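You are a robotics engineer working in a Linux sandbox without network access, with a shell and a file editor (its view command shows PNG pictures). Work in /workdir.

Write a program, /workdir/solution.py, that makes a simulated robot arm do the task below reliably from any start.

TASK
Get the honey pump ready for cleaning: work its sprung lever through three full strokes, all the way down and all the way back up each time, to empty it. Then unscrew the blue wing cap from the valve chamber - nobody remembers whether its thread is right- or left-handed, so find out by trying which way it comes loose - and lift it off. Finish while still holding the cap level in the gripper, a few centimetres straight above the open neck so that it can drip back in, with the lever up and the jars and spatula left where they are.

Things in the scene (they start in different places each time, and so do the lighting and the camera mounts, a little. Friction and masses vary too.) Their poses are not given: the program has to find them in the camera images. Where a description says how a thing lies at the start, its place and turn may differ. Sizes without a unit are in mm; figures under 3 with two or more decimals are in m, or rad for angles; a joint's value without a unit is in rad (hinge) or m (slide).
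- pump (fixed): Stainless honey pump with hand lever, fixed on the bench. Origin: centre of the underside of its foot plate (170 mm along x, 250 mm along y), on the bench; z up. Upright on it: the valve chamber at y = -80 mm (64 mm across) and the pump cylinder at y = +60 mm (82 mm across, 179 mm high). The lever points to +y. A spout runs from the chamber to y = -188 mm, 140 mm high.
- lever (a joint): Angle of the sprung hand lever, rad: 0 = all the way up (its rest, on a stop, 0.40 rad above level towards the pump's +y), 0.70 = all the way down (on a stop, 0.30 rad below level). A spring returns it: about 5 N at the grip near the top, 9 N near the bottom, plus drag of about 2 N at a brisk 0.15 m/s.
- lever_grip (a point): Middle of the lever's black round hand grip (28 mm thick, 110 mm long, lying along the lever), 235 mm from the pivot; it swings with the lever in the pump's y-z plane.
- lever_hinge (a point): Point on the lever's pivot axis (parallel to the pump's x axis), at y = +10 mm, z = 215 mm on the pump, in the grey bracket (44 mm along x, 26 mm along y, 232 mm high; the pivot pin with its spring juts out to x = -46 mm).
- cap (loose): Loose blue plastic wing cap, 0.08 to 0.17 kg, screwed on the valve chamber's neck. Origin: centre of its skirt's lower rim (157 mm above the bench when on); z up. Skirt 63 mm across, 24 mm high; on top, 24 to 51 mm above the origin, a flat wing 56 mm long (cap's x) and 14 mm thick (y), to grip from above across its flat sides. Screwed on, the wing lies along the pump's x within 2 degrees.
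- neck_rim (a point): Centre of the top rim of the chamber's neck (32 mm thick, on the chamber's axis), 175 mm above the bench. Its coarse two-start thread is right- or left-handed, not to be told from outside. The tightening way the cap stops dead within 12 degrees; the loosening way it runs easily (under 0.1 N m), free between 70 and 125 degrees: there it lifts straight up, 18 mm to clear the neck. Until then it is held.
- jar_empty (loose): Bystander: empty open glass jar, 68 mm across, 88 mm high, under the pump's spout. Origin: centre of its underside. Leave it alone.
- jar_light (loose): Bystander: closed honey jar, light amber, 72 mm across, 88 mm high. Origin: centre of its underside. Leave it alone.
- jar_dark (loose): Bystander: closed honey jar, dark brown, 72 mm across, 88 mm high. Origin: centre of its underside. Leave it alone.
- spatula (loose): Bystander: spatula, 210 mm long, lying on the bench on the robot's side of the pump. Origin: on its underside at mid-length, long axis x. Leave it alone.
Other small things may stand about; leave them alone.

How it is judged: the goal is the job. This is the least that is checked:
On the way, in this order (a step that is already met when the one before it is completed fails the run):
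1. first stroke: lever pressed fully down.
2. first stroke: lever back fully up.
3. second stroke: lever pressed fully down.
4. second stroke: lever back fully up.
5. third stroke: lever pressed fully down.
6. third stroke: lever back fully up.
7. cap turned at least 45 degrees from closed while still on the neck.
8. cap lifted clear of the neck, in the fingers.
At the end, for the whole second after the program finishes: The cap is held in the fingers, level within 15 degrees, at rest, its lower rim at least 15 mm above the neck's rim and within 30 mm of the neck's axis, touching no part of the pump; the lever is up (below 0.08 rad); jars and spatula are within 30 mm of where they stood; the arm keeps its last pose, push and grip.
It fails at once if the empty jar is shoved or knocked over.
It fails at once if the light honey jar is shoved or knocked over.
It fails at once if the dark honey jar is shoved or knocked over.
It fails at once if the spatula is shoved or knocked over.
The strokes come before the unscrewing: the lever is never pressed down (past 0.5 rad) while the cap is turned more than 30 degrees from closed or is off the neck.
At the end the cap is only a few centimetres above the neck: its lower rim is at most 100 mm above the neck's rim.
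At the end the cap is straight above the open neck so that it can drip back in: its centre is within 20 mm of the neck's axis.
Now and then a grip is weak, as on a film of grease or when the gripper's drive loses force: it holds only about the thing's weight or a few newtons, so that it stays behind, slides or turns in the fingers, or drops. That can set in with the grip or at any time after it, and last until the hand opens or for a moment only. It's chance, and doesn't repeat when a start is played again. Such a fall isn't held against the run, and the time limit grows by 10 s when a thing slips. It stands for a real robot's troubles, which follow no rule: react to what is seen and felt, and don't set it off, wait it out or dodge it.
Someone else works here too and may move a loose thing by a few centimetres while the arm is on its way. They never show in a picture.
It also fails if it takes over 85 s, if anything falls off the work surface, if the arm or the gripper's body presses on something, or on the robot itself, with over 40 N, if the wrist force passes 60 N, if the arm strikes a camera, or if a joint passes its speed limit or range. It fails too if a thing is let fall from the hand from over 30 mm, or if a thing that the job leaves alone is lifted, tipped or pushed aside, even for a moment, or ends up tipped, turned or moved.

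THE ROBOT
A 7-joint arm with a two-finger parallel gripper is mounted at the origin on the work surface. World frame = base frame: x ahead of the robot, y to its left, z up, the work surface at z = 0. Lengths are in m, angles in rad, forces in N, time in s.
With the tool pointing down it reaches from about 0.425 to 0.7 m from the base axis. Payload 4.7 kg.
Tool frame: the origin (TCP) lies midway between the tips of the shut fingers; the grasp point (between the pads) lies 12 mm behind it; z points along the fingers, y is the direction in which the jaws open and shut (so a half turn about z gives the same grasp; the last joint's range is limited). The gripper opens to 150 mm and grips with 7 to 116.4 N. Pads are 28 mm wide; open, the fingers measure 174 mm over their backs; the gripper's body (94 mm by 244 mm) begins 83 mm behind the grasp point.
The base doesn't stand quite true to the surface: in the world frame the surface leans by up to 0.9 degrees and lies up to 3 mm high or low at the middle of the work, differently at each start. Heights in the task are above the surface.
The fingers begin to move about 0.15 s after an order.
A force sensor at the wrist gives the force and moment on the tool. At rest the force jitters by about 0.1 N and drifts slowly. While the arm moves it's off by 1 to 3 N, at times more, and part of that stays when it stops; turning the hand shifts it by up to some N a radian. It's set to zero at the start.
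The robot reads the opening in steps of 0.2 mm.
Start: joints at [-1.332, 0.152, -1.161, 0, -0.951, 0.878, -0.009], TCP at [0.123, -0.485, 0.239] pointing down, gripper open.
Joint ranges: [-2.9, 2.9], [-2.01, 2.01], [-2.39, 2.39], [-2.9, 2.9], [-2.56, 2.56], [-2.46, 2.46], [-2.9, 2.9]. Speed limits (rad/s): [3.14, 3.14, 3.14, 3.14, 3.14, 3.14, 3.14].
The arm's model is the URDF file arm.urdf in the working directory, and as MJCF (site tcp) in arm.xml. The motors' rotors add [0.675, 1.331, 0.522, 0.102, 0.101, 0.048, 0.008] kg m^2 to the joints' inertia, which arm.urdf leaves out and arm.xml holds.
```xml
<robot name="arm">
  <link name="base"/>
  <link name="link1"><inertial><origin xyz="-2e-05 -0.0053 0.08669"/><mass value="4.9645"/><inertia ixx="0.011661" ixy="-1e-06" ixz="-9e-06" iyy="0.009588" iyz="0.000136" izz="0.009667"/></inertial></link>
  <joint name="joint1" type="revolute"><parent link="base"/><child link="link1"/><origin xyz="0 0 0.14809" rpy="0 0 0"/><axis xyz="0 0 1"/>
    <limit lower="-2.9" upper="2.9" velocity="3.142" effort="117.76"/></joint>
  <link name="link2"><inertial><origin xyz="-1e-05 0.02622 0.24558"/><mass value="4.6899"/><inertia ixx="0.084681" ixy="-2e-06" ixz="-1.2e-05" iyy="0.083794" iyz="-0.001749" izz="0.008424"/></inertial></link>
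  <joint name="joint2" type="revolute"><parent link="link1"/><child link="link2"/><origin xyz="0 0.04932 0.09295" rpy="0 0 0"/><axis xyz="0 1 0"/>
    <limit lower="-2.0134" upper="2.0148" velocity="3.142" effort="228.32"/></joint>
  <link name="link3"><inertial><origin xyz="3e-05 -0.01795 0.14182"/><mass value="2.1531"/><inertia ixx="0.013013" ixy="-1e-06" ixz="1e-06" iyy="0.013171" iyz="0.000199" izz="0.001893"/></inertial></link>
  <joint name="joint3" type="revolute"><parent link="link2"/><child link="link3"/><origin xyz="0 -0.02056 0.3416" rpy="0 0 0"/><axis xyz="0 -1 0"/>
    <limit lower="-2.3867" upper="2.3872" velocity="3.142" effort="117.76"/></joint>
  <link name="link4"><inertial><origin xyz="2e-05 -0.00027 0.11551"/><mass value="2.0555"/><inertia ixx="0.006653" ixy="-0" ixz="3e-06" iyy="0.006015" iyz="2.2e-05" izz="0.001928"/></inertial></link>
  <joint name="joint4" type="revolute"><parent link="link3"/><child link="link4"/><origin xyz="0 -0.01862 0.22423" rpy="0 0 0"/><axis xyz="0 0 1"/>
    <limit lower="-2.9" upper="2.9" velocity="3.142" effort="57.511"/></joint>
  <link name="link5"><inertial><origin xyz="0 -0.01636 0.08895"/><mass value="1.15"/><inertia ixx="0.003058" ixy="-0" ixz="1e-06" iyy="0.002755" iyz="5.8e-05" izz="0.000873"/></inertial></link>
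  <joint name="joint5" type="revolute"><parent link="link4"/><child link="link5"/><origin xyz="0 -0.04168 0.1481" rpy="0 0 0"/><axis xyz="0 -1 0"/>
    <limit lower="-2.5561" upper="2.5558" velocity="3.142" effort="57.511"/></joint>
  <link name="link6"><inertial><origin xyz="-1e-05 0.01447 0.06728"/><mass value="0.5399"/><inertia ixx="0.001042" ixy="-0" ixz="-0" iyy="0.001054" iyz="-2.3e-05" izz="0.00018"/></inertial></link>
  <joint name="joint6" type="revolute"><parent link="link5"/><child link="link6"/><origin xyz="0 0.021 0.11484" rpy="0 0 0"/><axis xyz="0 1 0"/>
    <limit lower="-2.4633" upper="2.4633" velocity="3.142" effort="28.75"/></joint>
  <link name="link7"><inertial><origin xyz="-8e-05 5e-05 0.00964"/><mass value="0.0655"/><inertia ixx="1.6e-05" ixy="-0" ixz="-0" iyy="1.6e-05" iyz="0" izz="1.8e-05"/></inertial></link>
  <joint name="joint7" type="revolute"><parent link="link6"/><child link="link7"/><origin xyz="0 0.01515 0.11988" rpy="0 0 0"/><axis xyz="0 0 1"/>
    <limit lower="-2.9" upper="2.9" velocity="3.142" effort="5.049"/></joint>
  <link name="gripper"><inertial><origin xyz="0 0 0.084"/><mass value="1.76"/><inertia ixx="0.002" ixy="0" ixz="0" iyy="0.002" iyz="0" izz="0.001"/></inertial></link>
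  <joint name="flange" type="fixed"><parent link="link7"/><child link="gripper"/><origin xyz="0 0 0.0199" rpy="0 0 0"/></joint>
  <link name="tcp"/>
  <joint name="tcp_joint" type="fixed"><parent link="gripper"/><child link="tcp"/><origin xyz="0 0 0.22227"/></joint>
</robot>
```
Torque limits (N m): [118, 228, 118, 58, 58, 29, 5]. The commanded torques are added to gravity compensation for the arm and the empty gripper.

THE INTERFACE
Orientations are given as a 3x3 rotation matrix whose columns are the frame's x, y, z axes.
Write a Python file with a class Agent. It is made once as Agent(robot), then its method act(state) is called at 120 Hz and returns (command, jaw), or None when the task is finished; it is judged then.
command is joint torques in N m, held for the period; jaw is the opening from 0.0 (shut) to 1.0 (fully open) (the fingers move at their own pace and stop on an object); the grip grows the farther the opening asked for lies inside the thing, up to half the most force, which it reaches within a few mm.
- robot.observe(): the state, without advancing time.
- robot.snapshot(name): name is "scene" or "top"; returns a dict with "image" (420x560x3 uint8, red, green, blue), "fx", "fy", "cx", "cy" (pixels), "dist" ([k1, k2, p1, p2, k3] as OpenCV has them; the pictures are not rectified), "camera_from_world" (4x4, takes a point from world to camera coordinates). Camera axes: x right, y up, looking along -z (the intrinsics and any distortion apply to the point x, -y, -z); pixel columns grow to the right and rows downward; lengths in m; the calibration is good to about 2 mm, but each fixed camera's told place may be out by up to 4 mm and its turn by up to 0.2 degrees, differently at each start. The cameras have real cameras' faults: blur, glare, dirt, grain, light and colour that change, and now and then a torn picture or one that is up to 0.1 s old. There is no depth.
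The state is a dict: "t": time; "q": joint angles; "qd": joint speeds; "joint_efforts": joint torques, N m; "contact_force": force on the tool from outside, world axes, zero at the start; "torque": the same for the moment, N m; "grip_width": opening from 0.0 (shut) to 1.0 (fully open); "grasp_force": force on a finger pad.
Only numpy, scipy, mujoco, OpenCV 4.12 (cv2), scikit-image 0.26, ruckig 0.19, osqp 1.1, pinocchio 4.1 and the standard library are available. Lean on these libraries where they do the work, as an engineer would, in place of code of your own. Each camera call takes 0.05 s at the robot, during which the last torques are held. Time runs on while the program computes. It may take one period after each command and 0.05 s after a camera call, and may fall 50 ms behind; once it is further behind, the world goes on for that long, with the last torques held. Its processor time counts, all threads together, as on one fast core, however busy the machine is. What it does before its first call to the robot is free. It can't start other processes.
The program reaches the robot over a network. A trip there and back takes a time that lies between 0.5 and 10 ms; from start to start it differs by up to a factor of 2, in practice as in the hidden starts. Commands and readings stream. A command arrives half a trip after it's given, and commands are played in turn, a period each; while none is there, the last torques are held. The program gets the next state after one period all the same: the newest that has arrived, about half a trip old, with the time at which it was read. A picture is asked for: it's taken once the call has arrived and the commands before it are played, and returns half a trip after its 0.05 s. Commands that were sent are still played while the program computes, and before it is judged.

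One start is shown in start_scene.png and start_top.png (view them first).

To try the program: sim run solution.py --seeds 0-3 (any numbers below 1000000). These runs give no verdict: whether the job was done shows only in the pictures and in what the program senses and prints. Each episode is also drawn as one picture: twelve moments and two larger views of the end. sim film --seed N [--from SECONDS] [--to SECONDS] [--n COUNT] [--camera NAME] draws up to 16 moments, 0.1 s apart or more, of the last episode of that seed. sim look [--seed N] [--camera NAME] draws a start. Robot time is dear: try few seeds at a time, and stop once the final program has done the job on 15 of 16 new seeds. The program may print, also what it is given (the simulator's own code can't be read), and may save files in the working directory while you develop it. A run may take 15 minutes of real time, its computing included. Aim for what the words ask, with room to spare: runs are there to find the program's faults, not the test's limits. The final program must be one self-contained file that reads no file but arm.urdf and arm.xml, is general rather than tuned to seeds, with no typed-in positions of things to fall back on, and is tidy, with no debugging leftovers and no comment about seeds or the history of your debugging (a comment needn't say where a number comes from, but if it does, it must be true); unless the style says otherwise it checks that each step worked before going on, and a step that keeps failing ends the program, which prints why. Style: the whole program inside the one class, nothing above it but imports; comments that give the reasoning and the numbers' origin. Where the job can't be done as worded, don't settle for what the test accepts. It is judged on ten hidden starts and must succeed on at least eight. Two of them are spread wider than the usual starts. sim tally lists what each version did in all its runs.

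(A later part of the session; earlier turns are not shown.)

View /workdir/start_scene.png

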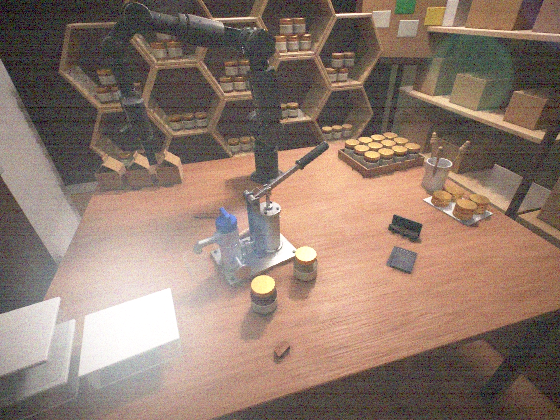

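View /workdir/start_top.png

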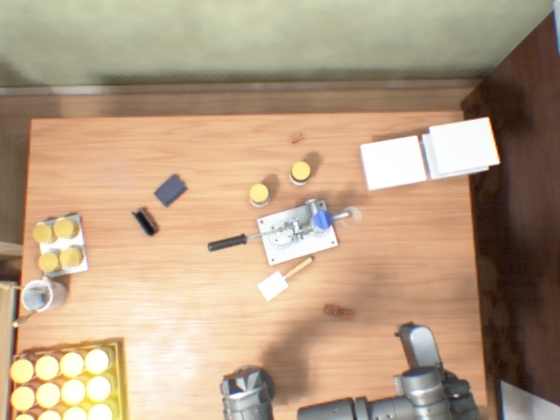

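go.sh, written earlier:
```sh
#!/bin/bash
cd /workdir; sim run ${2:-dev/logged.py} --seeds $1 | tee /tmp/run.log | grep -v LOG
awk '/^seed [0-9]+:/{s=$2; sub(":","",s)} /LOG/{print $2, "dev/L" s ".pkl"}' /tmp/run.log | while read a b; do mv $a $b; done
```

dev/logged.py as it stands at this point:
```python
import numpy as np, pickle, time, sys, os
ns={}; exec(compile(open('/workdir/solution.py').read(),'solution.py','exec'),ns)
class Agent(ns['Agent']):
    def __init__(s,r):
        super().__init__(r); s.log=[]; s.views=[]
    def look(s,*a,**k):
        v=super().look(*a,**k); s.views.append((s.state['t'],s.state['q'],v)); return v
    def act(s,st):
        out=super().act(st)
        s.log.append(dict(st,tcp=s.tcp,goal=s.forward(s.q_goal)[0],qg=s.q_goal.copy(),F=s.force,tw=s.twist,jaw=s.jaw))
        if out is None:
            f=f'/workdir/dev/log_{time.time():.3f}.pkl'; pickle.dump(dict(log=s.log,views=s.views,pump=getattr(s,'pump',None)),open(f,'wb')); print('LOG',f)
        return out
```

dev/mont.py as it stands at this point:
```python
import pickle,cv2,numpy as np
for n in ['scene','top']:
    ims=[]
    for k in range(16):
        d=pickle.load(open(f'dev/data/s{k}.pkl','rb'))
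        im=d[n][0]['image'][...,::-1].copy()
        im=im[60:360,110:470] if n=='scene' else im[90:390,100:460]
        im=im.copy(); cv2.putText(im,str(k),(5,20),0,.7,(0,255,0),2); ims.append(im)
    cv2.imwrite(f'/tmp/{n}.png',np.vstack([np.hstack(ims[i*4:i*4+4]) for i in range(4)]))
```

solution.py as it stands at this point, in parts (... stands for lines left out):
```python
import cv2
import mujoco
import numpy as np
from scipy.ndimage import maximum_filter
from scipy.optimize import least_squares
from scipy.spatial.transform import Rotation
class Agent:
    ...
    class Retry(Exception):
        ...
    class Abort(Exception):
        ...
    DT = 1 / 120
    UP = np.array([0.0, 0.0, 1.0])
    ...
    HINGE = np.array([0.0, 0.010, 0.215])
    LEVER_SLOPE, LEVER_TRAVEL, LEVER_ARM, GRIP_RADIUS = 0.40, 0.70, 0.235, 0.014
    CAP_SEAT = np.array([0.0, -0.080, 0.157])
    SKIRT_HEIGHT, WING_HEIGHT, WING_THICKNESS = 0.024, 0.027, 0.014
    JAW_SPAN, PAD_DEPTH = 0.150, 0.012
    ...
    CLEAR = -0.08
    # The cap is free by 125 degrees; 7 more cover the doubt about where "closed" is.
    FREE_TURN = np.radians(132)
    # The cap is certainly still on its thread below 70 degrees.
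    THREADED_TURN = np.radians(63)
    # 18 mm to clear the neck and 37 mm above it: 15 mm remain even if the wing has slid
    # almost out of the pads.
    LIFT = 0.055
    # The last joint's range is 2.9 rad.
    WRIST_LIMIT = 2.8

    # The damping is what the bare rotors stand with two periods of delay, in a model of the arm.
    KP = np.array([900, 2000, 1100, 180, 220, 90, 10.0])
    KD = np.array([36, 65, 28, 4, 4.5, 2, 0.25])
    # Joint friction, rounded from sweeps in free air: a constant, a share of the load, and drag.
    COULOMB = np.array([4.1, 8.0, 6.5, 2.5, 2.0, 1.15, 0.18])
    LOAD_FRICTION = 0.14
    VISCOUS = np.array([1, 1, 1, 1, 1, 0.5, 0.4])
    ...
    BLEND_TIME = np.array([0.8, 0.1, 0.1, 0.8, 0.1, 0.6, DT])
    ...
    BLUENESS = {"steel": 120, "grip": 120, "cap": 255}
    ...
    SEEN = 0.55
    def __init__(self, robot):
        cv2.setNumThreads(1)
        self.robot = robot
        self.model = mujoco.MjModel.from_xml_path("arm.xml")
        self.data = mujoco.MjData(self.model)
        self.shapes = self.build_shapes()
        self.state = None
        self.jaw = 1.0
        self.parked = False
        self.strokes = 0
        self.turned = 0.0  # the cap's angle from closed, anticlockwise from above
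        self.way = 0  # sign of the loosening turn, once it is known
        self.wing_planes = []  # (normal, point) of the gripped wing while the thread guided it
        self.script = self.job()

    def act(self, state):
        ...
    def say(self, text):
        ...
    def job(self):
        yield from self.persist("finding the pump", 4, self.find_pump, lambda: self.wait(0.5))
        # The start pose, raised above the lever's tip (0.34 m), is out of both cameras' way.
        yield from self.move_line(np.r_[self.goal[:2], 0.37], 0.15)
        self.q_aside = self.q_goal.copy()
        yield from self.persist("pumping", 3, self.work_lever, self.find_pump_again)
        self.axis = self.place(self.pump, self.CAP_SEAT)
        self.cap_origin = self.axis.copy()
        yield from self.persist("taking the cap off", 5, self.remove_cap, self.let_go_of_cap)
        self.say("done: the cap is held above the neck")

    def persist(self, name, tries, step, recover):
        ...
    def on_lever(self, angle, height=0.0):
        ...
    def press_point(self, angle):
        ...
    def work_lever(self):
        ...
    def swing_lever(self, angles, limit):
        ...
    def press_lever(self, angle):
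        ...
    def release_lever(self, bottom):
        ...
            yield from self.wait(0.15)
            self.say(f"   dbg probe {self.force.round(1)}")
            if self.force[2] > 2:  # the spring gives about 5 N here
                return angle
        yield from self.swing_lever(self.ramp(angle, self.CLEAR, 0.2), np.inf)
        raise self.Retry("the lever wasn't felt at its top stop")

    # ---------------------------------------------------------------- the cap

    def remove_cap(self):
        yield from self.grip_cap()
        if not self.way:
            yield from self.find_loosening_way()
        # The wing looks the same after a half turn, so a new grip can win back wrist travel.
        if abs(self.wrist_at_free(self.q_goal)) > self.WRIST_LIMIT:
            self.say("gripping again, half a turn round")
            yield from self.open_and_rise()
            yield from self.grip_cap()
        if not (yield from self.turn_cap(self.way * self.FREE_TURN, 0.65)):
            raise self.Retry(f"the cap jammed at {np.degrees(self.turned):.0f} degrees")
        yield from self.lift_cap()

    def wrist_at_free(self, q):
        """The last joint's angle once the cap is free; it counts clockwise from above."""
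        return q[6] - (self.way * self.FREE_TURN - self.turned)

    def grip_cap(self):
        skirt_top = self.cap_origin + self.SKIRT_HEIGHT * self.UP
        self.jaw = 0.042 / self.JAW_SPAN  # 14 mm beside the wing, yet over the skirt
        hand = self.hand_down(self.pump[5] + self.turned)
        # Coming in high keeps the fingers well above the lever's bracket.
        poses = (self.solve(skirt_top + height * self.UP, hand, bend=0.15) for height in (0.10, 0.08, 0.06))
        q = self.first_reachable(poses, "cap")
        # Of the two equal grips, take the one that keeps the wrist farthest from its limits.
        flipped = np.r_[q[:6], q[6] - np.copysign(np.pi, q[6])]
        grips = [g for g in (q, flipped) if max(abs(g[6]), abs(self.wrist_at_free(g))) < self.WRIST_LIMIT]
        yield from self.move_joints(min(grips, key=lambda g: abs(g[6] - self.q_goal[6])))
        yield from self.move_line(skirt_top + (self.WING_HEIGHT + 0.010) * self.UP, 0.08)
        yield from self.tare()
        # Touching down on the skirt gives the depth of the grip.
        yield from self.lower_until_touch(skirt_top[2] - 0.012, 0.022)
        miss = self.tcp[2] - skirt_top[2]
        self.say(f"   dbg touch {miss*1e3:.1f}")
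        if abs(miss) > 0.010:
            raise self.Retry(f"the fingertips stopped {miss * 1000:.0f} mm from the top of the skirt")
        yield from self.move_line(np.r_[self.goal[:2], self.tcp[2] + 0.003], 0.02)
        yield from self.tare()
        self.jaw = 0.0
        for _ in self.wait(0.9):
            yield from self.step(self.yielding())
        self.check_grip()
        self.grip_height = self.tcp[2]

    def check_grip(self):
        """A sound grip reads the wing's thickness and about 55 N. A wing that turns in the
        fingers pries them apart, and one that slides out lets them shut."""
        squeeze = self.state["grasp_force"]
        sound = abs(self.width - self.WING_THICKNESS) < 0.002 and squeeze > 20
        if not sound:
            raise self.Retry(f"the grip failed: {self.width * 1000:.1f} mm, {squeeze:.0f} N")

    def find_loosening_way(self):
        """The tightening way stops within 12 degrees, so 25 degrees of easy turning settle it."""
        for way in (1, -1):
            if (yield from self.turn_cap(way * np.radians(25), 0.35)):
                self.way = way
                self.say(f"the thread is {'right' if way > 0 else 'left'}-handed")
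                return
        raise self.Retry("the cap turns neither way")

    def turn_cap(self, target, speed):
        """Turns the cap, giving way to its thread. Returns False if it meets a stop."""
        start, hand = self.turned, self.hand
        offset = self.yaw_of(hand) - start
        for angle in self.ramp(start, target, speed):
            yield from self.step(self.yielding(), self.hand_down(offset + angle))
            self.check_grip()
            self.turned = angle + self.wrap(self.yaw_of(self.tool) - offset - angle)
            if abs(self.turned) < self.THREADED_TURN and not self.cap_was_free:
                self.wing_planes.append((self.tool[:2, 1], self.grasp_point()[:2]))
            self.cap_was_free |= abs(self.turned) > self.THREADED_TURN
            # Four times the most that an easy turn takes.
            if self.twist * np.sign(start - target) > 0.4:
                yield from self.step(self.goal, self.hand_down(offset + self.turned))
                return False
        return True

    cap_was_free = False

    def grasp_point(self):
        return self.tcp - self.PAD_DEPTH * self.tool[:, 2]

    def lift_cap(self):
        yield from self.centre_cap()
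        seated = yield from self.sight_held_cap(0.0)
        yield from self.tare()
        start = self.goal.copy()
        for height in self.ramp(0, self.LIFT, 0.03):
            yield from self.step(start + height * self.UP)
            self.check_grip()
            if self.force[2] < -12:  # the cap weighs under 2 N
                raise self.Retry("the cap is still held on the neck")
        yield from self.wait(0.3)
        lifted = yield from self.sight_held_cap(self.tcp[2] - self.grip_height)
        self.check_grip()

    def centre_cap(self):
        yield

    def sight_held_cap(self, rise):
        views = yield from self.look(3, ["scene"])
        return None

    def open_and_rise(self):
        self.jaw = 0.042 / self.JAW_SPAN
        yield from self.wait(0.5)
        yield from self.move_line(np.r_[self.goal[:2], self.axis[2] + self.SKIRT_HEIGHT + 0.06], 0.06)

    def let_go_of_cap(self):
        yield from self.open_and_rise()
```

```bash
cd /workdir; python - <<'E'
s=open('solution.py').read()
s=s[:s.index("    # ---------------------------------------------------------------- the cap")]
s=s.replace('''        self.axis = self.place(self.pump, self.CAP_SEAT)
        self.cap_origin = self.axis.copy()
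''','')
s=s.replace('''        self.wing_planes = []  # (normal, point) of the gripped wing while the thread guided it
''','''        self.free_turn = self.FREE_TURN
        self.cap_shift = np.zeros(3)  # how far a freed cap lies from its seat
        self.wing_planes = []  # (normal, point) of the gripped wing while the thread guided it
''')
s+='''    # ---------------------------------------------------------------- the cap

    def remove_cap(self):
        yield from self.grip_cap()
        if not self.way:
            yield from self.find_loosening_way()
        if self.wrist_runs_out(self.q_goal):
            self.say("the wrist would run out of travel; gripping again, half a turn round")
            yield from self.open_and_rise()
            yield from self.grip_cap()
        if not (yield from self.turn_cap(self.way * self.free_turn, 0.7)):
            raise self.Retry(f"the cap jammed at {np.degrees(self.turned):.0f} degrees")
        yield from self.lift_cap()

    def wrist_runs_out(self, q):
        # With the hand pointing down, the last joint counts clockwise from above.
        return abs(q[6] - (self.way * self.free_turn - self.turned)) > self.WRIST_LIMIT

    def neck_axis(self):
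        """The cap's seat. The wing's mid-plane always contains the thread's axis, so the planes
        felt while turning fix it far better than the cameras, which only fill in what is missing."""
        seat = self.place(self.pump, self.CAP_SEAT)
        if self.wing_planes:
            normals, points = np.array(self.wing_planes).transpose(1, 0, 2)
            gaps = np.sum(normals * (points - seat[:2]), axis=1)
            spread = normals.T @ normals + 0.015 * len(normals) * np.eye(2)  # (0.5 mm / 4 mm) squared
            seat[:2] += np.linalg.solve(spread, normals.T @ gaps)
        return seat

    def grip_cap(self):
        skirt_top = self.neck_axis() + self.cap_shift + self.SKIRT_HEIGHT * self.UP
        self.jaw = self.JAW_READY
        hand = self.hand_down(self.pump[5] + self.turned)
        # Coming in high keeps the fingers well above the lever's bracket.
        poses = (self.solve(skirt_top + height * self.UP, hand, bend=0.15) for height in (0.09, 0.075, 0.06))
        q = self.first_reachable(poses, "cap")
        if self.wrist_runs_out(q):
            q[6] -= np.copysign(np.pi, q[6])
        yield from self.move_joints(q)
        self.hover = self.goal.copy()
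        yield from self.move_line(skirt_top + (self.WING_HEIGHT + 0.010) * self.UP, 0.08)
        yield from self.tare()
        # Touching down on the skirt gives the depth of the grip.
        yield from self.lower_until_touch(skirt_top[2] - 0.014)
        miss = self.tcp[2] - skirt_top[2]
        self.say(f"   dbg touch {miss*1e3:.1f}")
        if abs(miss) > 0.010:
            raise self.Retry(f"the fingertips stopped {miss * 1000:.0f} mm from the top of the skirt")
        yield from self.move_line(np.r_[self.goal[:2], self.tcp[2] + 0.003], 0.02)
        yield from self.tare()
        self.jaw = 0.0
        for _ in self.wait(0.7):
            yield from self.step(self.yielding())
        self.grip_at, self.grip_along = self.grasp_point(), self.tool[:, 0]
        self.check_grip()

    def check_grip(self):
        """A sound grip reads the wing's thickness and about 55 N. A wing that turns in the
        fingers pries them apart, and one that slides out lets them shut."""
        squeeze = self.state["grasp_force"]
        if abs(self.width - self.WING_THICKNESS) > 0.002 or squeeze < 20:
            raise self.Retry(f"the grip failed: {self.width * 1000:.1f} mm, {squeeze:.0f} N")

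    def find_loosening_way(self):
        """The tightening way stops within 12 degrees, so 25 degrees of easy turning settle it."""
        for way in (1, -1):
            if (yield from self.turn_cap(way * np.radians(25), 0.4)):
                self.way = way
                self.say(f"the thread is {'right' if way > 0 else 'left'}-handed")
                return
        raise self.Retry("the cap turns neither way")

    def turn_cap(self, target, speed):
        """Turns the cap, giving way sideways to its thread. Returns False if it meets a stop."""
        start, yaw = self.turned, self.yaw_of(self.hand)
        for turn in self.ramp(0, target - start, speed):
            yield from self.step(self.yielding(), self.hand_down(yaw + turn))
            self.check_grip()
            lag = self.wrap(yaw + turn - self.yaw_of(self.tool), np.pi)
            self.turned = start + turn - lag
            if abs(self.turned) < self.THREADED_TURN:
                self.wing_planes.append((self.tool[:2, 1], self.grasp_point()[:2]))
            if self.twist * np.sign(start - target) > 0.4:  # four times what an easy turn takes
                yield from self.step(self.goal, self.hand_down(yaw + turn - lag))
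                return False
        return True

    def lift_cap(self):
        # The freed cap has play on the neck; put its centre, which may lie a little along the
        # wing from the fingers, back on the axis.
        axis = self.neck_axis()
        off_centre = self.grip_along @ (self.grip_at - axis - self.cap_shift)
        self.say(f"   dbg axis {((axis-self.place(self.pump,self.CAP_SEAT))*1e3).round(1)} off {off_centre*1e3:.1f} move {((axis + off_centre * self.hand[:, 0]-self.goal)[:2]*1e3).round(1)}")
        start = np.r_[(axis + off_centre * self.hand[:, 0])[:2], self.goal[2]]
        yield from self.move_line(start, 0.015)
        yield from self.tare()
        before, seen_before = yield from self.sight_held_cap()
        for height in self.ramp(0, self.LIFT, 0.035):
            yield from self.step(start + height * self.UP)
            self.check_grip()
            if self.force[2] < -15:  # the cap weighs under 2 N
                self.free_turn += np.radians(15)
                raise self.Retry("the cap is still held on the neck")
        yield from self.wait(0.4)
        after, seen_after = yield from self.sight_held_cap()
        self.check_grip()
        slide = np.linalg.norm(after - before)
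        self.say(f"   dbg slide {((after-before)*1e3).round(1)} {seen_before:.2f} {seen_after:.2f} F {self.force.round(1)} err {((self.tcp-self.goal)*1e3).round(1)}")
        if min(seen_before, seen_after) < self.SEEN:
            self.say("the camera can't make out the cap; going by the fingers' reading")
        elif slide > 0.006:
            raise self.Retry(f"the cap has slid {slide * 1000:.0f} mm in the fingers")

    def sight_held_cap(self):
        """Where the cap is seen relative to the fingers (m, across the picture), and how well.
        Only the scene camera can see under the hand."""
        view, = yield from self.look(3, ["scene"])
        origin = self.tcp - self.SKIRT_HEIGHT * self.UP
        shift, score = self.match(view, self.solids(self.pump, origin), "cap", 9)
        return shift * self.pixel_size(view, origin), score

    def open_and_rise(self):
        self.jaw = self.JAW_READY
        yield from self.wait(0.5)
        yield from self.move_line(np.r_[self.goal[:2], self.hover[2]], 0.08)

    def let_go_of_cap(self):
        """Sets a cap that is still in the fingers back on the neck, then sees where it lies."""
        yield from self.wait(0.15)
        if self.jaw == 0 and self.width > self.WING_THICKNESS / 2:
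            yield from self.lower_until_touch(self.grip_at[2] - self.PAD_DEPTH)
        yield from self.open_and_rise()
        yield from self.move_joints(self.q_aside)
        yield from self.find_cap()

    # ---------------------------------------------------------------- motion

    @staticmethod
    def hand_down(yaw):
        """Tool pointing down, its jaws along the y axis of a frame turned by yaw."""
        c, s = np.cos(yaw), np.sin(yaw)
        return np.array([[-c, -s, 0], [-s, c, 0], [0, 0, -1.0]])

    @staticmethod
    def yaw_of(hand):
        return np.arctan2(-hand[0, 1], hand[1, 1])

    @staticmethod
    def wrap(angle, limit):
        return (angle + limit) % (2 * limit) - limit

    def grasp_point(self):
        return self.tcp - self.PAD_DEPTH * self.tool[:, 2]

    def ramp(self, start, end, speed):
        """Minimum-jerk values from start to end, one a period, at about this mean speed."""
        count = int(np.hypot((end - start) / speed, 0.3) / self.DT)
        u = np.arange(1, count + 1) / count
        return start + (end - start) * u ** 3 * (10 - 15 * u + 6 * u * u)

    def wait(self, seconds):
        for _ in range(round(seconds / self.DT)):
            yield

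    def tare(self):
        """The force sensor shifts with every move, so it is zeroed before each delicate one."""
        yield from self.wait(0.1)
        # Two cycles of the arm's 6.7 Hz ringing.
        readings = []
        for _ in self.wait(0.3):
            readings.append(self.wrench)
            yield
        self.zero = np.mean(readings, axis=0)

    def yielding(self):
        """The next goal for a hand that gives way to force, at 0.8 mm/s per N beyond the sensor's error."""
        speed = 0.0008 * (self.force - np.clip(self.force, -1.5, 1.5))
        return self.goal + np.clip(speed, -0.015, 0.015) * self.DT

    def lower_until_touch(self, floor):
        speed = 0.0
        while self.force[2] < 5 and self.goal[2] > floor:
            speed = min(speed + 0.15 * self.DT, 0.025)
            yield from self.step(self.goal - speed * self.DT * self.UP)

    def step(self, point, hand=None):
        """Moves the goal to a nearby tool pose, for one period."""
        self.goal = point
        if hand is not None:
            self.hand = hand
        self.q_goal, _ = self.newton(self.q_goal, point, self.hand, np.zeros(7))
        yield

    def move_line(self, point, speed):
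        start = self.goal
        for u in self.ramp(0, 1, speed / (np.linalg.norm(point - start) + 1e-9)):
            yield from self.step(start + (point - start) * u)

    def move_joints(self, q):
        start = self.q_goal
        # Mean speeds; the peaks are 1.9 times these, at most 60 % of the joints' limit.
        seconds = np.max(np.abs(q - start) / [0.6, 0.4, 0.4, 0.5, 0.5, 0.5, 1.0]) + 0.3
        for u in self.ramp(0, 1, 1 / seconds):
            self.q_goal = start + (q - start) * u
            yield
        self.goal, self.hand = self.forward(q)

    def forward(self, q):
        self.data.qpos[:] = q
        mujoco.mj_kinematics(self.model, self.data)
        tcp = self.data.site("tcp")
        return tcp.xpos.copy(), tcp.xmat.reshape(3, 3).copy()

    def newton(self, q, point, hand, drift):
        """One damped step towards a tool pose, plus as much of `drift` as leaves the tool alone."""
        position, rotation = self.forward(q)
        mujoco.mj_comPos(self.model, self.data)
        jacobian = np.zeros((6, 7))
        mujoco.mj_jacSite(self.model, self.data, jacobian[:3], jacobian[3:], self.model.site("tcp").id)
        error = np.r_[point - position, cv2.Rodrigues(hand @ rotation.T)[0].ravel()]
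        damped = jacobian @ jacobian.T + 1e-4 * np.eye(6)
        change = drift + jacobian.T @ np.linalg.solve(damped, error - jacobian @ drift)
        return q + change / max(1, np.abs(change).max() / 0.2), np.linalg.norm(error)

    def solve(self, point, hand, bend):
        """Joint angles for a tool pose, or its half turn, with the elbow bent by at least `bend`."""
        bearing = np.arctan2(point[1], point[0])
        # An arched posture, like the one the arm starts in.
        posture = np.array([bearing, 0.3, -1.05, 0, -0.9, 0.9, self.wrap(bearing - self.yaw_of(hand), np.pi)])
        q = posture
        for i in range(24):
            q, error = self.newton(q, point, hand, (0.3 if i < 14 else 0) * (posture - q))
        q[6] = self.wrap(q[6], np.pi / 2)
        return q if error < 1e-4 and q[2] < -bend else None

    def first_reachable(self, solutions, name):
        for q in solutions:
            if q is not None:
                return q
        raise self.Abort(f"the {name} is out of reach")

    def sense(self, state):
        reading = np.r_[state["contact_force"], state["torque"]]
        if self.state is None:
            self.q_goal = self.q_previous = self.q_motor = np.array(state["q"])
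            self.goal, self.hand = self.forward(self.q_goal)
            self.qd_goal, self.integral = np.zeros(7), np.zeros(7)
            self.wrench, self.zero = reading, np.zeros(6)
        self.state = state
        self.wrench = self.wrench + 0.25 * (reading - self.wrench)  # smoothed over 30 ms
        self.force, self.twist = (self.wrench - self.zero)[:3], (self.wrench - self.zero)[5]
        self.width = state["grip_width"] * self.JAW_SPAN
        self.tcp, self.tool = self.forward(state["q"])
        self.q_motor = self.q_motor + state["qd"] * self.DT
        self.q_motor += (state["q"] - self.q_motor) * self.DT / self.BLEND_TIME

    def servo(self):
        """Joint PID with inertia and friction fed forward."""
        change = 0.4 * ((self.q_goal - self.q_previous) / self.DT - self.qd_goal)
        self.qd_goal += change
        self.q_previous = self.q_goal
        if self.parked:
            return np.zeros(7)
        self.data.qpos[:] = self.q_goal
        mujoco.mj_forward(self.model, self.data)
        inertia = np.zeros(7)
        # Clipped, because a move that ends on contact stops its goal dead.
        mujoco.mj_mulM(self.model, self.data, inertia, np.clip(change / self.DT, -3, 3))
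        friction = self.COULOMB + self.LOAD_FRICTION * np.abs(self.data.qfrc_bias)
        error = self.q_goal - self.q_motor
        self.integral += 2 * self.KP * (error - np.clip(error, -3e-4, 3e-4)) * self.DT
        self.integral = np.clip(self.integral, -0.6 * friction, 0.6 * friction)
        # Friction varies, and too much help would make the joints chatter: 70 % is given.
        helping = 0.7 * friction * np.tanh(self.qd_goal / 0.01 + error / 0.006) + self.VISCOUS * self.qd_goal
        return inertia + helping + self.KP * error + self.KD * (self.qd_goal - self.state["qd"]) + self.integral

    # ---------------------------------------------------------------- vision

    def find_pump(self):
        views = yield from self.look(5, ["scene", "top"])
        self.pump = self.fit_pump(views, self.search_pump(views))
        solids = self.solids(self.pump)
        sightings = {part: [self.match(view, solids, part, 4) for view in views] for part in solids}
        self.say(f"   dbg {[[round(s,2) for _,s in v] for v in sightings.values()]}")
        for part, pair in sightings.items():
            if max(score for _, score in pair) < self.SEEN:
                raise self.Retry(f"neither camera shows the {part} where the best fit puts it")
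        self.seated_cap = sightings["cap"]
        self.say(f"pump at x {self.pump[0]:.3f}, y {self.pump[1]:.3f}, turned {np.degrees(self.pump[5]):.1f} degrees")

    def find_pump_again(self):
        yield from self.move_line(np.r_[self.goal[:2], self.goal[2] + 0.02], 0.06)
        yield from self.move_joints(self.q_aside)
        yield from self.find_pump()

    def find_cap(self):
        """Measures how far the cap lies from where it was first seen, so camera errors cancel."""
        views = yield from self.look(3, ["scene", "top"])
        seat = self.place(self.pump, self.CAP_SEAT)
        # Should only one camera see the cap, it is taken to be at its seat's height.
        rows, shifts = [[0, 0, 50.0]], [0.0]
        for view, (first_shift, first_score) in zip(views, self.seated_cap):
            shift, score = self.match(view, self.solids(self.pump, seat), "cap", 10)
            self.say(f"   dbg cap {(shift-first_shift).round(1)} {score:.2f} {first_score:.2f}")
            if score > max(self.SEEN, first_score - 0.25):
                pixels = self.project(view, seat + 0.001 * np.r_[[np.zeros(3)], np.eye(3)])
                rows.extend((pixels[1:] - pixels[0]).T / 0.001)
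                shifts.extend(shift - first_shift)
        shift = np.linalg.lstsq(rows, shifts, rcond=None)[0]
        self.say(f"   dbg cap shift {(shift*1e3).round(1)}")
        if len(rows) == 1 or np.linalg.norm(shift) > 0.030:
            raise self.Abort("the cap is no longer on the neck")
        self.cap_shift = shift

    def look(self, count, names):
        """Colour maps from each camera. The median of several pictures drops grain and tears."""
        # Torques are held through a camera call. With none, friction keeps the arm still.
        self.parked = True
        yield from self.wait(0.1)
        views = []
        for name in names:
            shots = [self.robot.snapshot(name) for _ in range(count)]
            image = np.median([shot["image"] for shot in shots], axis=0).astype(np.float32)
            r, g, b = cv2.split(cv2.GaussianBlur(image, (0, 0), 0.7))
            # Ratios and logarithms ignore the exposure; the constants tame noise in the dark.
            views.append(dict(shots[0], blue=(b - np.maximum(r, g)) / (r + g + b + 30), dark=-np.log(r + 10)))
        yield
        self.parked = False
        return views

    def build_shapes(self):
        """Convex pieces as point sets: the pump's in its frame, the cap's in its own. The task gives
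        the sizes, except those of the plate's thickness, the lever's bar and the spout's bore."""
        def box(centre, half):
            return centre + np.array(half) * (2 * np.array(list(np.ndindex(2, 2, 2))) - 1)

        def rod(a, b, radius):
            a, b, x = np.array(a, float), np.array(b, float), np.array([1.0, 0, 0])
            t = np.linspace(0, 2 * np.pi, 16, endpoint=False)[:, None]
            ring = radius * (np.cos(t) * x + np.sin(t) * np.cross(b - a, x) / np.linalg.norm(b - a))
            return np.vstack([a + ring, b + ring])

        grip = self.on_lever(0)
        half_grip = 0.055 * (grip - self.HINGE) / self.LEVER_ARM
        return {
            "steel": [box([0, 0, 0.005], [0.085, 0.125, 0.005]),  # foot plate
                      rod([0, -0.08, 0], self.CAP_SEAT, 0.032),  # valve chamber
                      rod(self.CAP_SEAT, [0, -0.08, 0.175], 0.016),  # neck
                      rod([0, -0.08, 0.13], [0, -0.188, 0.13], 0.01),  # spout
                      rod([0, 0.06, 0], [0, 0.06, 0.179], 0.041),  # cylinder
                      box([0, 0.01, 0.116], [0.022, 0.013, 0.116]),  # bracket
                      rod(self.HINGE, grip, 0.006)],  # lever
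            "grip": [rod(grip - half_grip, grip + half_grip, self.GRIP_RADIUS)],
            "cap": [rod([0, 0, 0], [0, 0, self.SKIRT_HEIGHT], 0.0315),
                    box([0, 0, self.SKIRT_HEIGHT + self.WING_HEIGHT / 2],
                        [0.028, self.WING_THICKNESS / 2, self.WING_HEIGHT / 2])]}

    @staticmethod
    def place(pose, points):
        return Rotation.from_euler("xyz", pose[3:6]).apply(points) + pose[:3]

    def solids(self, pump, cap_origin=None):
        """The shapes in the world; the cap is on its seat unless its origin is given."""
        if cap_origin is None:
            cap_origin = self.place(pump, self.CAP_SEAT)
        poses = {"steel": pump, "grip": pump, "cap": np.r_[cap_origin, pump[3:5], pump[5] + self.turned]}
        return {part: [self.place(poses[part], piece) for piece in pieces] for part, pieces in self.shapes.items()}

    @staticmethod
    def project(view, points):
        transform = view["camera_from_world"]
        local = (np.atleast_2d(points) @ transform[:3, :3].T + transform[:3, 3]) * [1, -1, -1]
        matrix = np.array([[view["fx"], 0, view["cx"]], [0, view["fy"], view["cy"]], [0, 0, 1]])
        return cv2.projectPoints(local, np.zeros(3), np.zeros(3), matrix, np.array(view["dist"], float))[0][:, 0]

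    @staticmethod
    def pixel_size(view, point):
        return abs(view["camera_from_world"][2] @ np.r_[point, 1]) / view["fx"]

    def draw(self, view, solids, levels):
        image = np.zeros(view["blue"].shape, np.uint8)
        for part, level in levels.items():
            for piece in solids[part]:
                corners = np.round(self.project(view, piece) * 16).astype(np.int32)
                cv2.fillConvexPoly(image, cv2.convexHull(corners), level, cv2.LINE_AA, shift=4)
        return image

    def search_pump(self, views):
        """A rough pose: the pump is drawn at every heading around each likely place of its cap."""
        x, y = np.meshgrid(np.arange(0.1, 0.9, 0.006), np.arange(-0.7, 0.7, 0.006))  # the arm's reach, and more
        grid = np.c_[x.ravel(), y.ravel(), np.full(x.size, self.CAP_SEAT[2] + self.SKIRT_HEIGHT)]
        votes = 0
        for view in views:
            # Blue spots of the cap's size, about 20 pixels across.
            spots = cv2.GaussianBlur(view["blue"], (0, 0), 4) - cv2.GaussianBlur(view["blue"], (0, 0), 12)
            pixels = self.project(view, grid).astype(np.float32).reshape(*x.shape, 2)
            vote = cv2.remap(spots, pixels, None, cv2.INTER_LINEAR)
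            votes = votes + vote / (vote.max() + 1e-6)
        peaks = np.flatnonzero(maximum_filter(votes, 9) == votes)
        poses = []
        for spot in grid[peaks[np.argsort(-votes.flat[peaks])[:4]]]:
            for yaw in np.radians(np.arange(-180, 180, 8)):
                pose = np.array([0, 0, 0, 0, 0, yaw])
                pose[:2] = (spot - self.place(pose, self.CAP_SEAT))[:2]
                poses.append(pose)
        return max(poses, key=lambda pose: self.likeness(views, pose))

    def likeness(self, views, pose):
        """Correlation of the drawn pump with the pictures, in a window that holds it at any heading."""
        solids, total = self.solids(pose), 0.0
        for view in views:
            centre = self.project(view, self.place(pose, self.CAP_SEAT))[0].astype(int)
            u, v = np.clip(centre, 0, np.array(view["blue"].shape[::-1]) - 1)
            window = np.s_[max(v - 100, 0):v + 100:2, max(u - 140, 0):u + 140:2]
            drawn = self.draw(view, solids, self.BLUENESS)[window].astype(np.float32)
            if drawn.any():
                total += cv2.matchTemplate(view["blue"][window].copy(), drawn, cv2.TM_CCOEFF_NORMED)[0, 0]
        return total

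    def match(self, view, solids, part, reach):
        """The shift in pixels, up to `reach`, that best lays a drawn part on the picture, and its score."""
        outline = self.project(view, np.vstack(solids[part]))
        u0, v0 = np.maximum(outline.min(0).astype(int) - 4, reach)
        u1, v1 = np.minimum(outline.max(0).astype(int) + 6, np.array(view["blue"].shape[::-1]) - reach)
        if min(u1 - u0, v1 - v0) < 8:
            return np.zeros(2), 0.0
        cues = {"blue": self.BLUENESS, "dark": {"grip": 255}} if part == "grip" else {"blue": self.BLUENESS}
        scores = 0
        for cue, levels in cues.items():
            drawn = cv2.GaussianBlur(self.draw(view, solids, levels)[v0:v1, u0:u1].astype(np.float32), (0, 0), 1)
            seen = view[cue][v0 - reach:v1 + reach, u0 - reach:u1 + reach]
            scores = scores + cv2.matchTemplate(seen, drawn, cv2.TM_CCOEFF_NORMED) / len(cues)
        _, score, _, peak = cv2.minMaxLoc(cv2.resize(scores, None, fx=8, fy=8, interpolation=cv2.INTER_LANCZOS4))
        return (np.array(peak) + 0.5) / 8 - 0.5 - reach, score

    def fit_pump(self, views, pose):
        """Refines the pose from where each camera shows the body, the grip and the cap."""
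        centres = {"steel": np.zeros(3), "grip": self.on_lever(0), "cap": self.CAP_SEAT + self.SKIRT_HEIGHT * self.UP}

        def residuals(unknowns, sightings):
            # Each camera gets an offset for its mounting error. The spreads for the offsets and for
            # the bench's height and lean are about half the bounds that the task gives.
            offsets = unknowns[6:].reshape(-1, 2)
            misses = [weight @ ((self.project(views[i], self.place(unknowns, centre))[0] - pixel) * size + offsets[i])
                      for i, centre, pixel, size, weight in sightings]
            return np.r_[np.ravel(misses), unknowns[2] / 0.002, unknowns[3:5] / 0.007, unknowns[6:] / 0.003]

        for reach in (12, 6, 4):
            solids, sightings = self.solids(pose), []
            for i, view in enumerate(views):
                for part, centre in centres.items():
                    shift, score = self.match(view, solids, part, reach)
                    point = self.place(pose, centre)
                    pixel = self.project(view, point)[0]
                    # A clear match is trusted to 1.5 mm, half a pixel; a poor one not at all.
                    weight = np.eye(2) * np.clip((score - 0.3) / 0.5, 0, 1) / 0.0015
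                    if part == "grip":  # it merges into the lever's bar, so it says little lengthwise
                        along = pixel - self.project(view, self.place(pose, self.HINGE))[0]
                        weight = weight @ (np.eye(2) - 0.8 * np.outer(along, along) / (along @ along))
                    sightings.append((i, centre, pixel + shift, self.pixel_size(view, point), weight))
            start = np.r_[pose, np.zeros(2 * len(views))]
            pose = least_squares(residuals, start, args=(sightings,), loss="soft_l1", x_scale=0.01, ftol=1e-4).x[:6]
        return pose
'''
s=s.replace('''    # The last joint's range is 2.9 rad.
''','''    # Leaves 14 mm on either side of the wing, with the fingertips still over the skirt.
    JAW_READY = 0.042 / JAW_SPAN
    # The last joint's range is 2.9 rad.
''')
open('solution.py','w').write(s)
s=open('dev/logged.py').read()
s=s.replace("v=super().look(*a,**k)","v=yield from super().look(*a,**k)")
open('dev/logged.py','w').write(s)
E
cat > dev/offline.py <<'E'
import pickle,numpy as np,sys,time
sys.path.insert(0,'.'); from solution import Agent
class R:
    def __init__(s,d): s.d=d; s.k=0
    def snapshot(s,n): s.k+=1; return s.d[n][s.k%5]
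for k in range(16):
    d=pickle.load(open(f'dev/data/s{k}.pkl','rb')); A=Agent(R(d)); A.state={'t':k}; t=time.time()
    for _ in A.find_pump(): pass
    print('      ',round(time.time()-t,2),A.pump[2:5].round(4))
E
python dev/offline.py
```

```text
  0.0 s     dbg [[0.78, 0.85], [0.68, 0.93], [0.95, 0.95]]
  0.0 s  pump at x 0.548, y -0.027, turned -16.4 degrees
       0.7 [ 0.001   0.0082 -0.0012]
  1.0 s     dbg [[0.74, 0.97], [0.51, 0.94], [0.88, 0.96]]
  1.0 s  pump at x 0.427, y 0.010, turned 15.5 degrees
       0.68 [-0.0006  0.0005  0.0034]
  2.0 s     dbg [[0.79, 0.93], [0.68, 0.89], [0.95, 0.95]]
  2.0 s  pump at x 0.529, y -0.093, turned -13.8 degrees
       0.67 [ 0.0003  0.0105 -0.0012]
  3.0 s     dbg [[0.75, 0.96], [0.55, 0.84], [0.93, 0.97]]
  3.0 s  pump at x 0.458, y -0.071, turned 3.6 degrees
       0.65 [-0.0011  0.0027 -0.0028]
  4.0 s     dbg [[0.77, 0.93], [0.7, 0.92], [0.95, 0.96]]
  4.0 s  pump at x 0.570, y -0.034, turned -14.6 degrees
       0.62 [ 0.0008 -0.0012  0.0008]
  5.0 s     dbg [[0.76, 0.96], [0.65, 0.95], [0.93, 0.95]]
  5.0 s  pump at x 0.637, y -0.070, turned -7.3 degrees
       0.68 [0.0001 0.0069 0.0005]
  6.0 s     dbg [[0.77, 0.95], [0.8, 0.93], [0.92, 0.97]]
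  6.0 s  pump at x 0.656, y -0.162, turned -4.4 degrees
       0.67 [-0.0001  0.0029  0.0033]
  7.0 s     dbg [[0.82, 0.9], [0.74, 0.91], [0.97, 0.96]]
  7.0 s  pump at x 0.519, y -0.128, turned -9.0 degrees
       0.74 [ 0.0007  0.0069 -0.0028]
  8.0 s     dbg [[0.77, 0.97], [0.63, 0.89], [0.96, 0.94]]
  8.0 s  pump at x 0.518, y 0.057, turned 10.1 degrees
       0.66 [-0.001  -0.0009  0.0026]
  9.0 s     dbg [[0.72, 0.92], [0.5, 0.7], [0.9, 0.92]]
  9.0 s  pump at x 0.484, y -0.005, turned 9.8 degrees
       0.67 [0.0005 0.0034 0.0046]
 10.0 s     dbg [[0.81, 0.92], [0.75, 0.91], [0.97, 0.97]]
 10.0 s  pump at x 0.491, y -0.188, turned -12.1 degrees
       0.64 [0.0001 0.0065 0.0026]
 11.0 s     dbg [[0.85, 0.55], [0.75, 0.93], [0.93, 0.86]]
 11.0 s  pump at x 0.545, y -0.152, turned -16.0 degrees
       0.65 [-0.0011 -0.0001  0.002 ]
 12.0 s     dbg [[0.86, 0.93], [0.78, 0.93], [0.96, 0.93]]
 12.0 s  pump at x 0.543, y -0.016, turned -11.0 degrees
       0.66 [-0.0011 -0.003  -0.0043]
 13.0 s     dbg [[0.85, 0.96], [0.69, 0.94], [0.95, 0.94]]
 13.0 s  pump at x 0.632, y -0.056, turned -8.0 degrees
       0.68 [0.0006 0.0051 0.0022]
 14.0 s     dbg [[0.85, 0.93], [0.84, 0.83], [0.97, 0.95]]
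 14.0 s  pump at x 0.623, y -0.183, turned 12.8 degrees
       0.65 [-0.0004 -0.0011  0.0012]
 15.0 s     dbg [[0.85, 0.9], [0.72, 0.9], [0.97, 0.95]]
 15.0 s  pump at x 0.497, y -0.094, turned -15.6 degrees
       0.71 [-0.0011  0.0097 -0.0015]
```

```bash
cd /workdir; for s in 6 14 1 11; do dev/go.sh $s; done
```

```text
seed 6: ran (39.11 s, 0.72 s of it while the program computed)
  peaks (forces smoothed over 0.04 s; joint_speed as a share of its limit): {'wrist_N': 18.83, 'joint_speed': 0.42}
  printed:
      0.6 s     dbg [[0.77, 0.95], [0.8, 0.92], [0.92, 0.96]]
      0.6 s  pump at x 0.656, y -0.162, turned -4.4 degrees
     12.1 s     dbg probe [-2.1 -1.9  3.6]
     12.1 s  stroke 1: bottom stop felt at 0.683 rad, lever back up
     18.3 s     dbg probe [-2.  -3.7  2.7]
     18.3 s  stroke 2: bottom stop felt at 0.690 rad, lever back up
     24.5 s     dbg probe [-2.4 -2.2  2.9]
     24.5 s  stroke 3: bottom stop felt at 0.691 rad, lever back up
     29.1 s     dbg touch 1.8
     31.7 s  the thread is right-handed
     34.4 s     dbg axis [1.2 1.  0. ] off -0.0 move [1.2 3. ]
     37.6 s     dbg slide [ 1.  -5.7] 0.67 0.79 F [-0.1 -1.  -2.9] err [-2.1  0.5  0. ]
     37.6 s  done: the cap is held above the neck
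seed 6 drawn, picture: /workdir/pics/film_20_6.png
1 run
seed 14: ran (49.49 s, 0.75 s of it while the program computed)
  peaks (forces smoothed over 0.04 s; joint_speed as a share of its limit): {'wrist_N': 18.79, 'joint_speed': 0.54}
  printed:
      0.6 s     dbg [[0.85, 0.93], [0.83, 0.85], [0.96, 0.95]]
      0.6 s  pump at x 0.623, y -0.183, turned 12.7 degrees
     12.6 s     dbg probe [ 0.5 -1.5  3.3]
     12.6 s  stroke 1: bottom stop felt at 0.702 rad, lever back up
     19.0 s     dbg probe [ 0.3 -1.5  3.3]
     19.0 s  stroke 2: bottom stop felt at 0.701 rad, lever back up
     25.5 s     dbg probe [ 0.3 -1.5  3. ]
     25.5 s  stroke 3: bottom stop felt at 0.702 rad, lever back up
     30.2 s     dbg touch 1.9
     32.9 s  the thread is right-handed
     32.9 s  the wrist would run out of travel; gripping again, half a turn round
     40.6 s     dbg touch 1.9
     44.8 s     dbg axis [ 1.9 -0.7  0. ] off 0.2 move [1.1 0.6]
     48.0 s     dbg slide [-0.3  0.5] 0.85 0.83 F [ 0.8  1.1 -3.2] err [-1.7  0.6 -0.3]
     48.0 s  done: the cap is held above the neck
seed 14 drawn, picture: /workdir/pics/film_21_14.png
1 run
seed 1: ran (56.96 s, 0.83 s of it while the program computed)
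  peaks (forces smoothed over 0.04 s; joint_speed as a share of its limit): {'wrist_N': 18.44, 'joint_speed': 0.49}
  printed:
      0.6 s     dbg [[0.74, 0.97], [0.51, 0.94], [0.88, 0.96]]
      0.6 s  pump at x 0.427, y 0.010, turned 15.6 degrees
     13.0 s     dbg probe [ 0.5 -1.5  3.6]
     13.0 s  stroke 1: bottom stop felt at 0.689 rad, lever back up
     19.1 s     dbg probe [ 0.6 -2.   3.4]
     19.1 s  stroke 2: bottom stop felt at 0.688 rad, lever back up
     25.2 s     dbg probe [ 0.8 -1.6  3.7]
     25.2 s  stroke 3: bottom stop felt at 0.692 rad, lever back up
     30.1 s     dbg touch 2.1
     33.6 s  the thread is left-handed
     36.2 s     dbg axis [ 2.4 -1.4  0. ] off -0.2 move [1.3 2.2]
     39.5 s     dbg slide [-4.3 -4.9] 0.79 0.79 F [-1.9 -2.3 -1.8] err [-1.4 -0.6  0.4]
     39.5 s  taking the cap off: the cap has slid 7 mm in the fingers
     45.4 s     dbg cap [-0.2 -0.4] 0.89 0.88
     45.4 s     dbg cap [0.4 0.2] 0.96 0.96
     45.4 s     dbg cap shift [-0.8 -0.9  1.1]
     50.4 s     dbg touch 1.1
     52.1 s     dbg axis [ 2.4 -1.4  0. ] off -1.9 move [1.7 2.6]
     55.4 s     dbg slide [-4.3 -4.1] 0.79 0.78 F [-0.2  0.8 -0.3] err [-0.8  0.   0.5]
     55.4 s  done: the cap is held above the neck
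seed 1 drawn, picture: /workdir/pics/film_22_1.png
1 run
seed 11: ran (40.28 s, 0.71 s of it while the program computed)
  peaks (forces smoothed over 0.04 s; joint_speed as a share of its limit): {'wrist_N': 18.36, 'joint_speed': 0.42}
  printed:
      0.6 s     dbg [[0.85, 0.57], [0.74, 0.92], [0.93, 0.87]]
      0.6 s  pump at x 0.546, y -0.152, turned -15.8 degrees
     12.6 s     dbg probe [-2.  -1.7  3.1]
     12.6 s  stroke 1: bottom stop felt at 0.705 rad, lever back up
     19.0 s     dbg probe [-1.8 -1.6  3.2]
     19.0 s  stroke 2: bottom stop felt at 0.703 rad, lever back up
     25.5 s     dbg probe [-1.8 -2.   2.9]
     25.5 s  stroke 3: bottom stop felt at 0.705 rad, lever back up
     30.3 s     dbg touch -1.3
     32.9 s  the thread is right-handed
     35.5 s     dbg axis [3.  1.8 0. ] off 0.8 move [3.1 1. ]
     38.8 s     dbg slide [-0.3 -3.3] 0.81 0.81 F [-1.3 -0.1 -0.8] err [-0.5 -0.   0.2]
     38.8 s  done: the cap is held above the neck
seed 11 drawn, picture: /workdir/pics/film_23_11.png
1 run
```

```bash
cd /workdir; cat > dev/held.py <<'E'
import pickle,numpy as np,sys,cv2
sys.path.insert(0,'.'); from solution import Agent
A=Agent(None); rows=[]
for k in sys.argv[1:]:
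    D=pickle.load(open(f'dev/L{k}.pkl','rb')); r=[]
    for t,q,vs in [x for x in D['views'] if len(x[2])==1][:2]:
        v=vs[0]; p,R=A.forward(q); u,w=A.project(v,p-[0,0,.012])[0].astype(int); win=np.s_[w-25:w+25,u-25:u+25]
        b=cv2.cvtColor(cv2.normalize(v['blue'][win],None,0,255,cv2.NORM_MINMAX).astype(np.uint8),cv2.COLOR_GRAY2BGR)
        r+=[cv2.resize(x,None,fx=6,fy=6,interpolation=cv2.INTER_CUBIC) for x in (v['image'][win][...,::-1],b)]
    rows.append(np.hstack(r))
cv2.imwrite('/tmp/f.png',np.vstack(rows))
E
python dev/held.py 6 14 1 11
```

View /tmp/f.png

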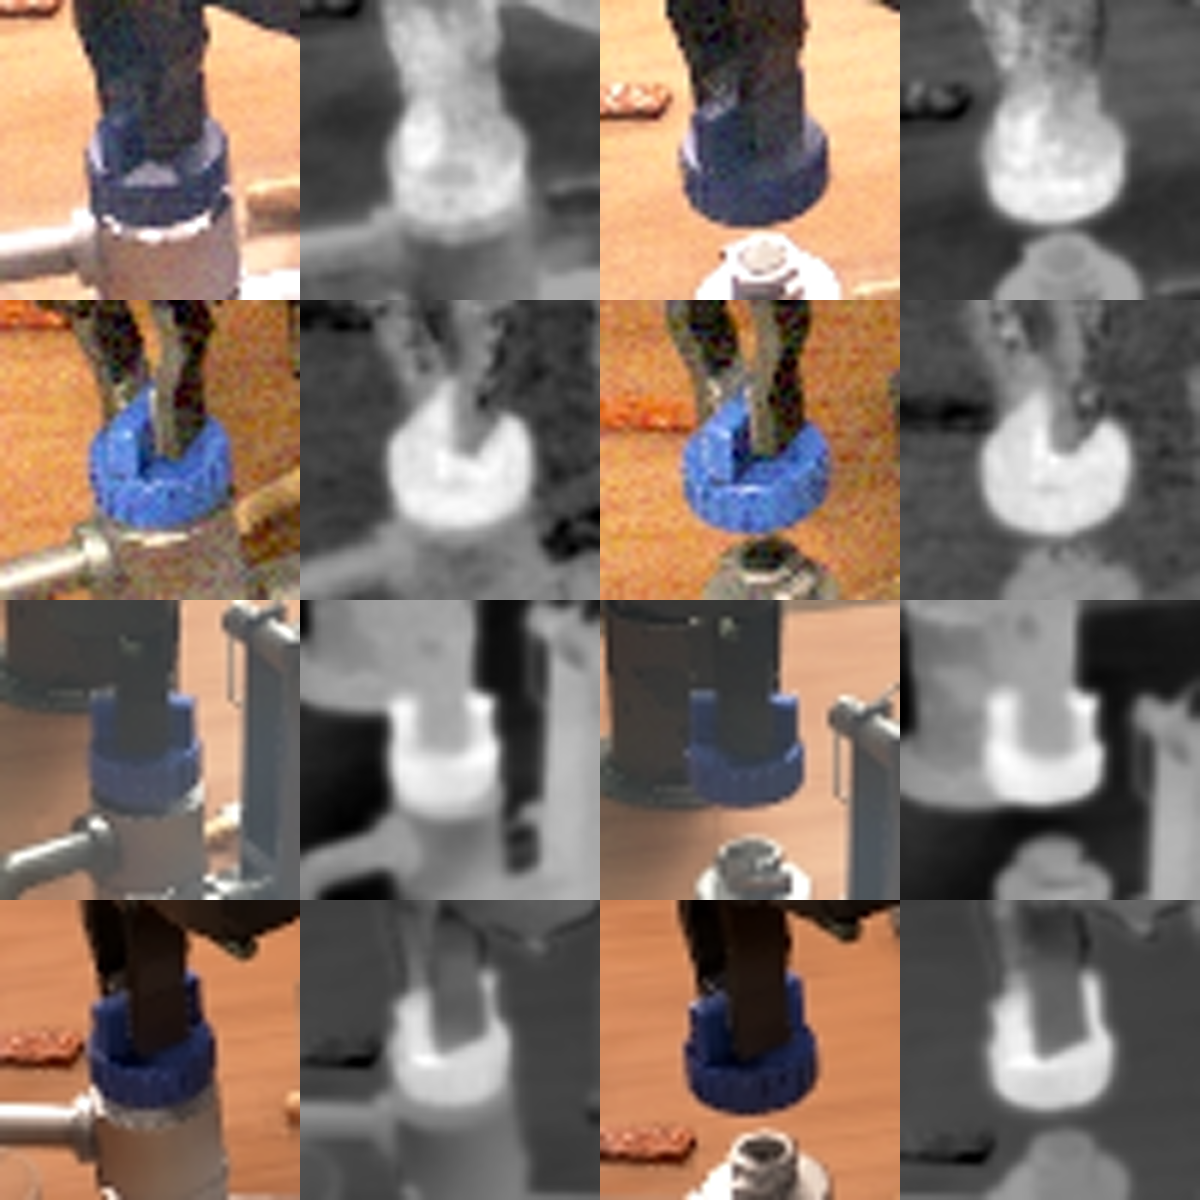

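```bash
cd /workdir; python - <<'E'
s=open('solution.py').read()
s=s.replace('''        """Where the cap is seen relative to the fingers (m, across the picture), and how well.
        Only the scene camera can see under the hand."""
        view, = yield from self.look(3, ["scene"])
        origin = self.tcp - self.SKIRT_HEIGHT * self.UP
        shift, score = self.match(view, self.solids(self.pump, origin), "cap", 9)
        return shift * self.pixel_size(view, origin), score
''','''        """How far below its place in the fingers the cap is seen (m), and how clearly.
        Only the scene camera can see under the hand, and only the skirt's lower rim is unhidden."""
        view, = yield from self.look(3, ["scene"])
        origin = self.tcp - self.SKIRT_HEIGHT * self.UP
        solids = self.solids(self.pump, origin)
        skirt = solids["cap"][0]
        shift, score = self.match(view, solids, "cap", 9, around=skirt[skirt[:, 2] < skirt[:, 2].mean()])
        down = np.subtract(*self.project(view, [origin - 0.01 * self.UP, origin])) / 0.01
        return shift @ down / (down @ down), score
''')
s=s.replace('''    def match(self, view, solids, part, reach):
        """The shift in pixels, up to `reach`, that best lays a drawn part on the picture, and its score."""
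        outline = self.project(view, np.vstack(solids[part]))
''','''    def match(self, view, solids, part, reach, around=None):
        """The shift in pixels, up to `reach`, that best lays a drawn part on the picture, and its score.
        `around` narrows the comparison to the neighbourhood of some points."""
        outline = self.project(view, np.vstack(solids[part]) if around is None else around)
''')
s=s.replace("slide = np.linalg.norm(after - before)","slide = after - before")
open('solution.py','w').write(s)
E
cat > dev/held2.py <<'E'
import pickle,numpy as np,sys,cv2
sys.path.insert(0,'.'); from solution import Agent
A=Agent(None)
for k in sys.argv[1:]:
    D=pickle.load(open(f'dev/L{k}.pkl','rb')); A.pump=D['pump']; out=[]
    for t,q,vs in [x for x in D['views'] if len(x[2])==1]:
        p,R=A.forward(q); A.tcp=p; A.turned=A.yaw_of(R)-A.pump[5]
        def look(*a):
            return vs
            yield
        A.look=look
        for dz in (0,.012):
            A.tcp=p+[0,0,dz]
            try: next(A.sight_held_cap())
            except StopIteration as e: out.append(f'{(e.value[0]-dz)*1e3:5.1f} ({e.value[1]:.2f})')
    print(k,out)
E
python dev/held2.py 6 14 1 11
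```

```text
6 ['  4.5 (0.87)', '  5.0 (0.84)', ' -1.0 (0.91)', ' -1.8 (0.88)']
14 ['  5.6 (0.90)', '  5.5 (0.88)', '  6.0 (0.91)', '  4.7 (0.90)']
1 ['  4.4 (0.93)', '  2.7 (0.91)', ' -0.8 (0.88)', ' -0.9 (0.88)', '  4.9 (0.93)', '  4.1 (0.92)', ' -0.8 (0.87)', ' -0.8 (0.88)']
11 ['  4.6 (0.83)', '  3.0 (0.81)', ' -3.0 (0.84)', ' -4.4 (0.84)']
```

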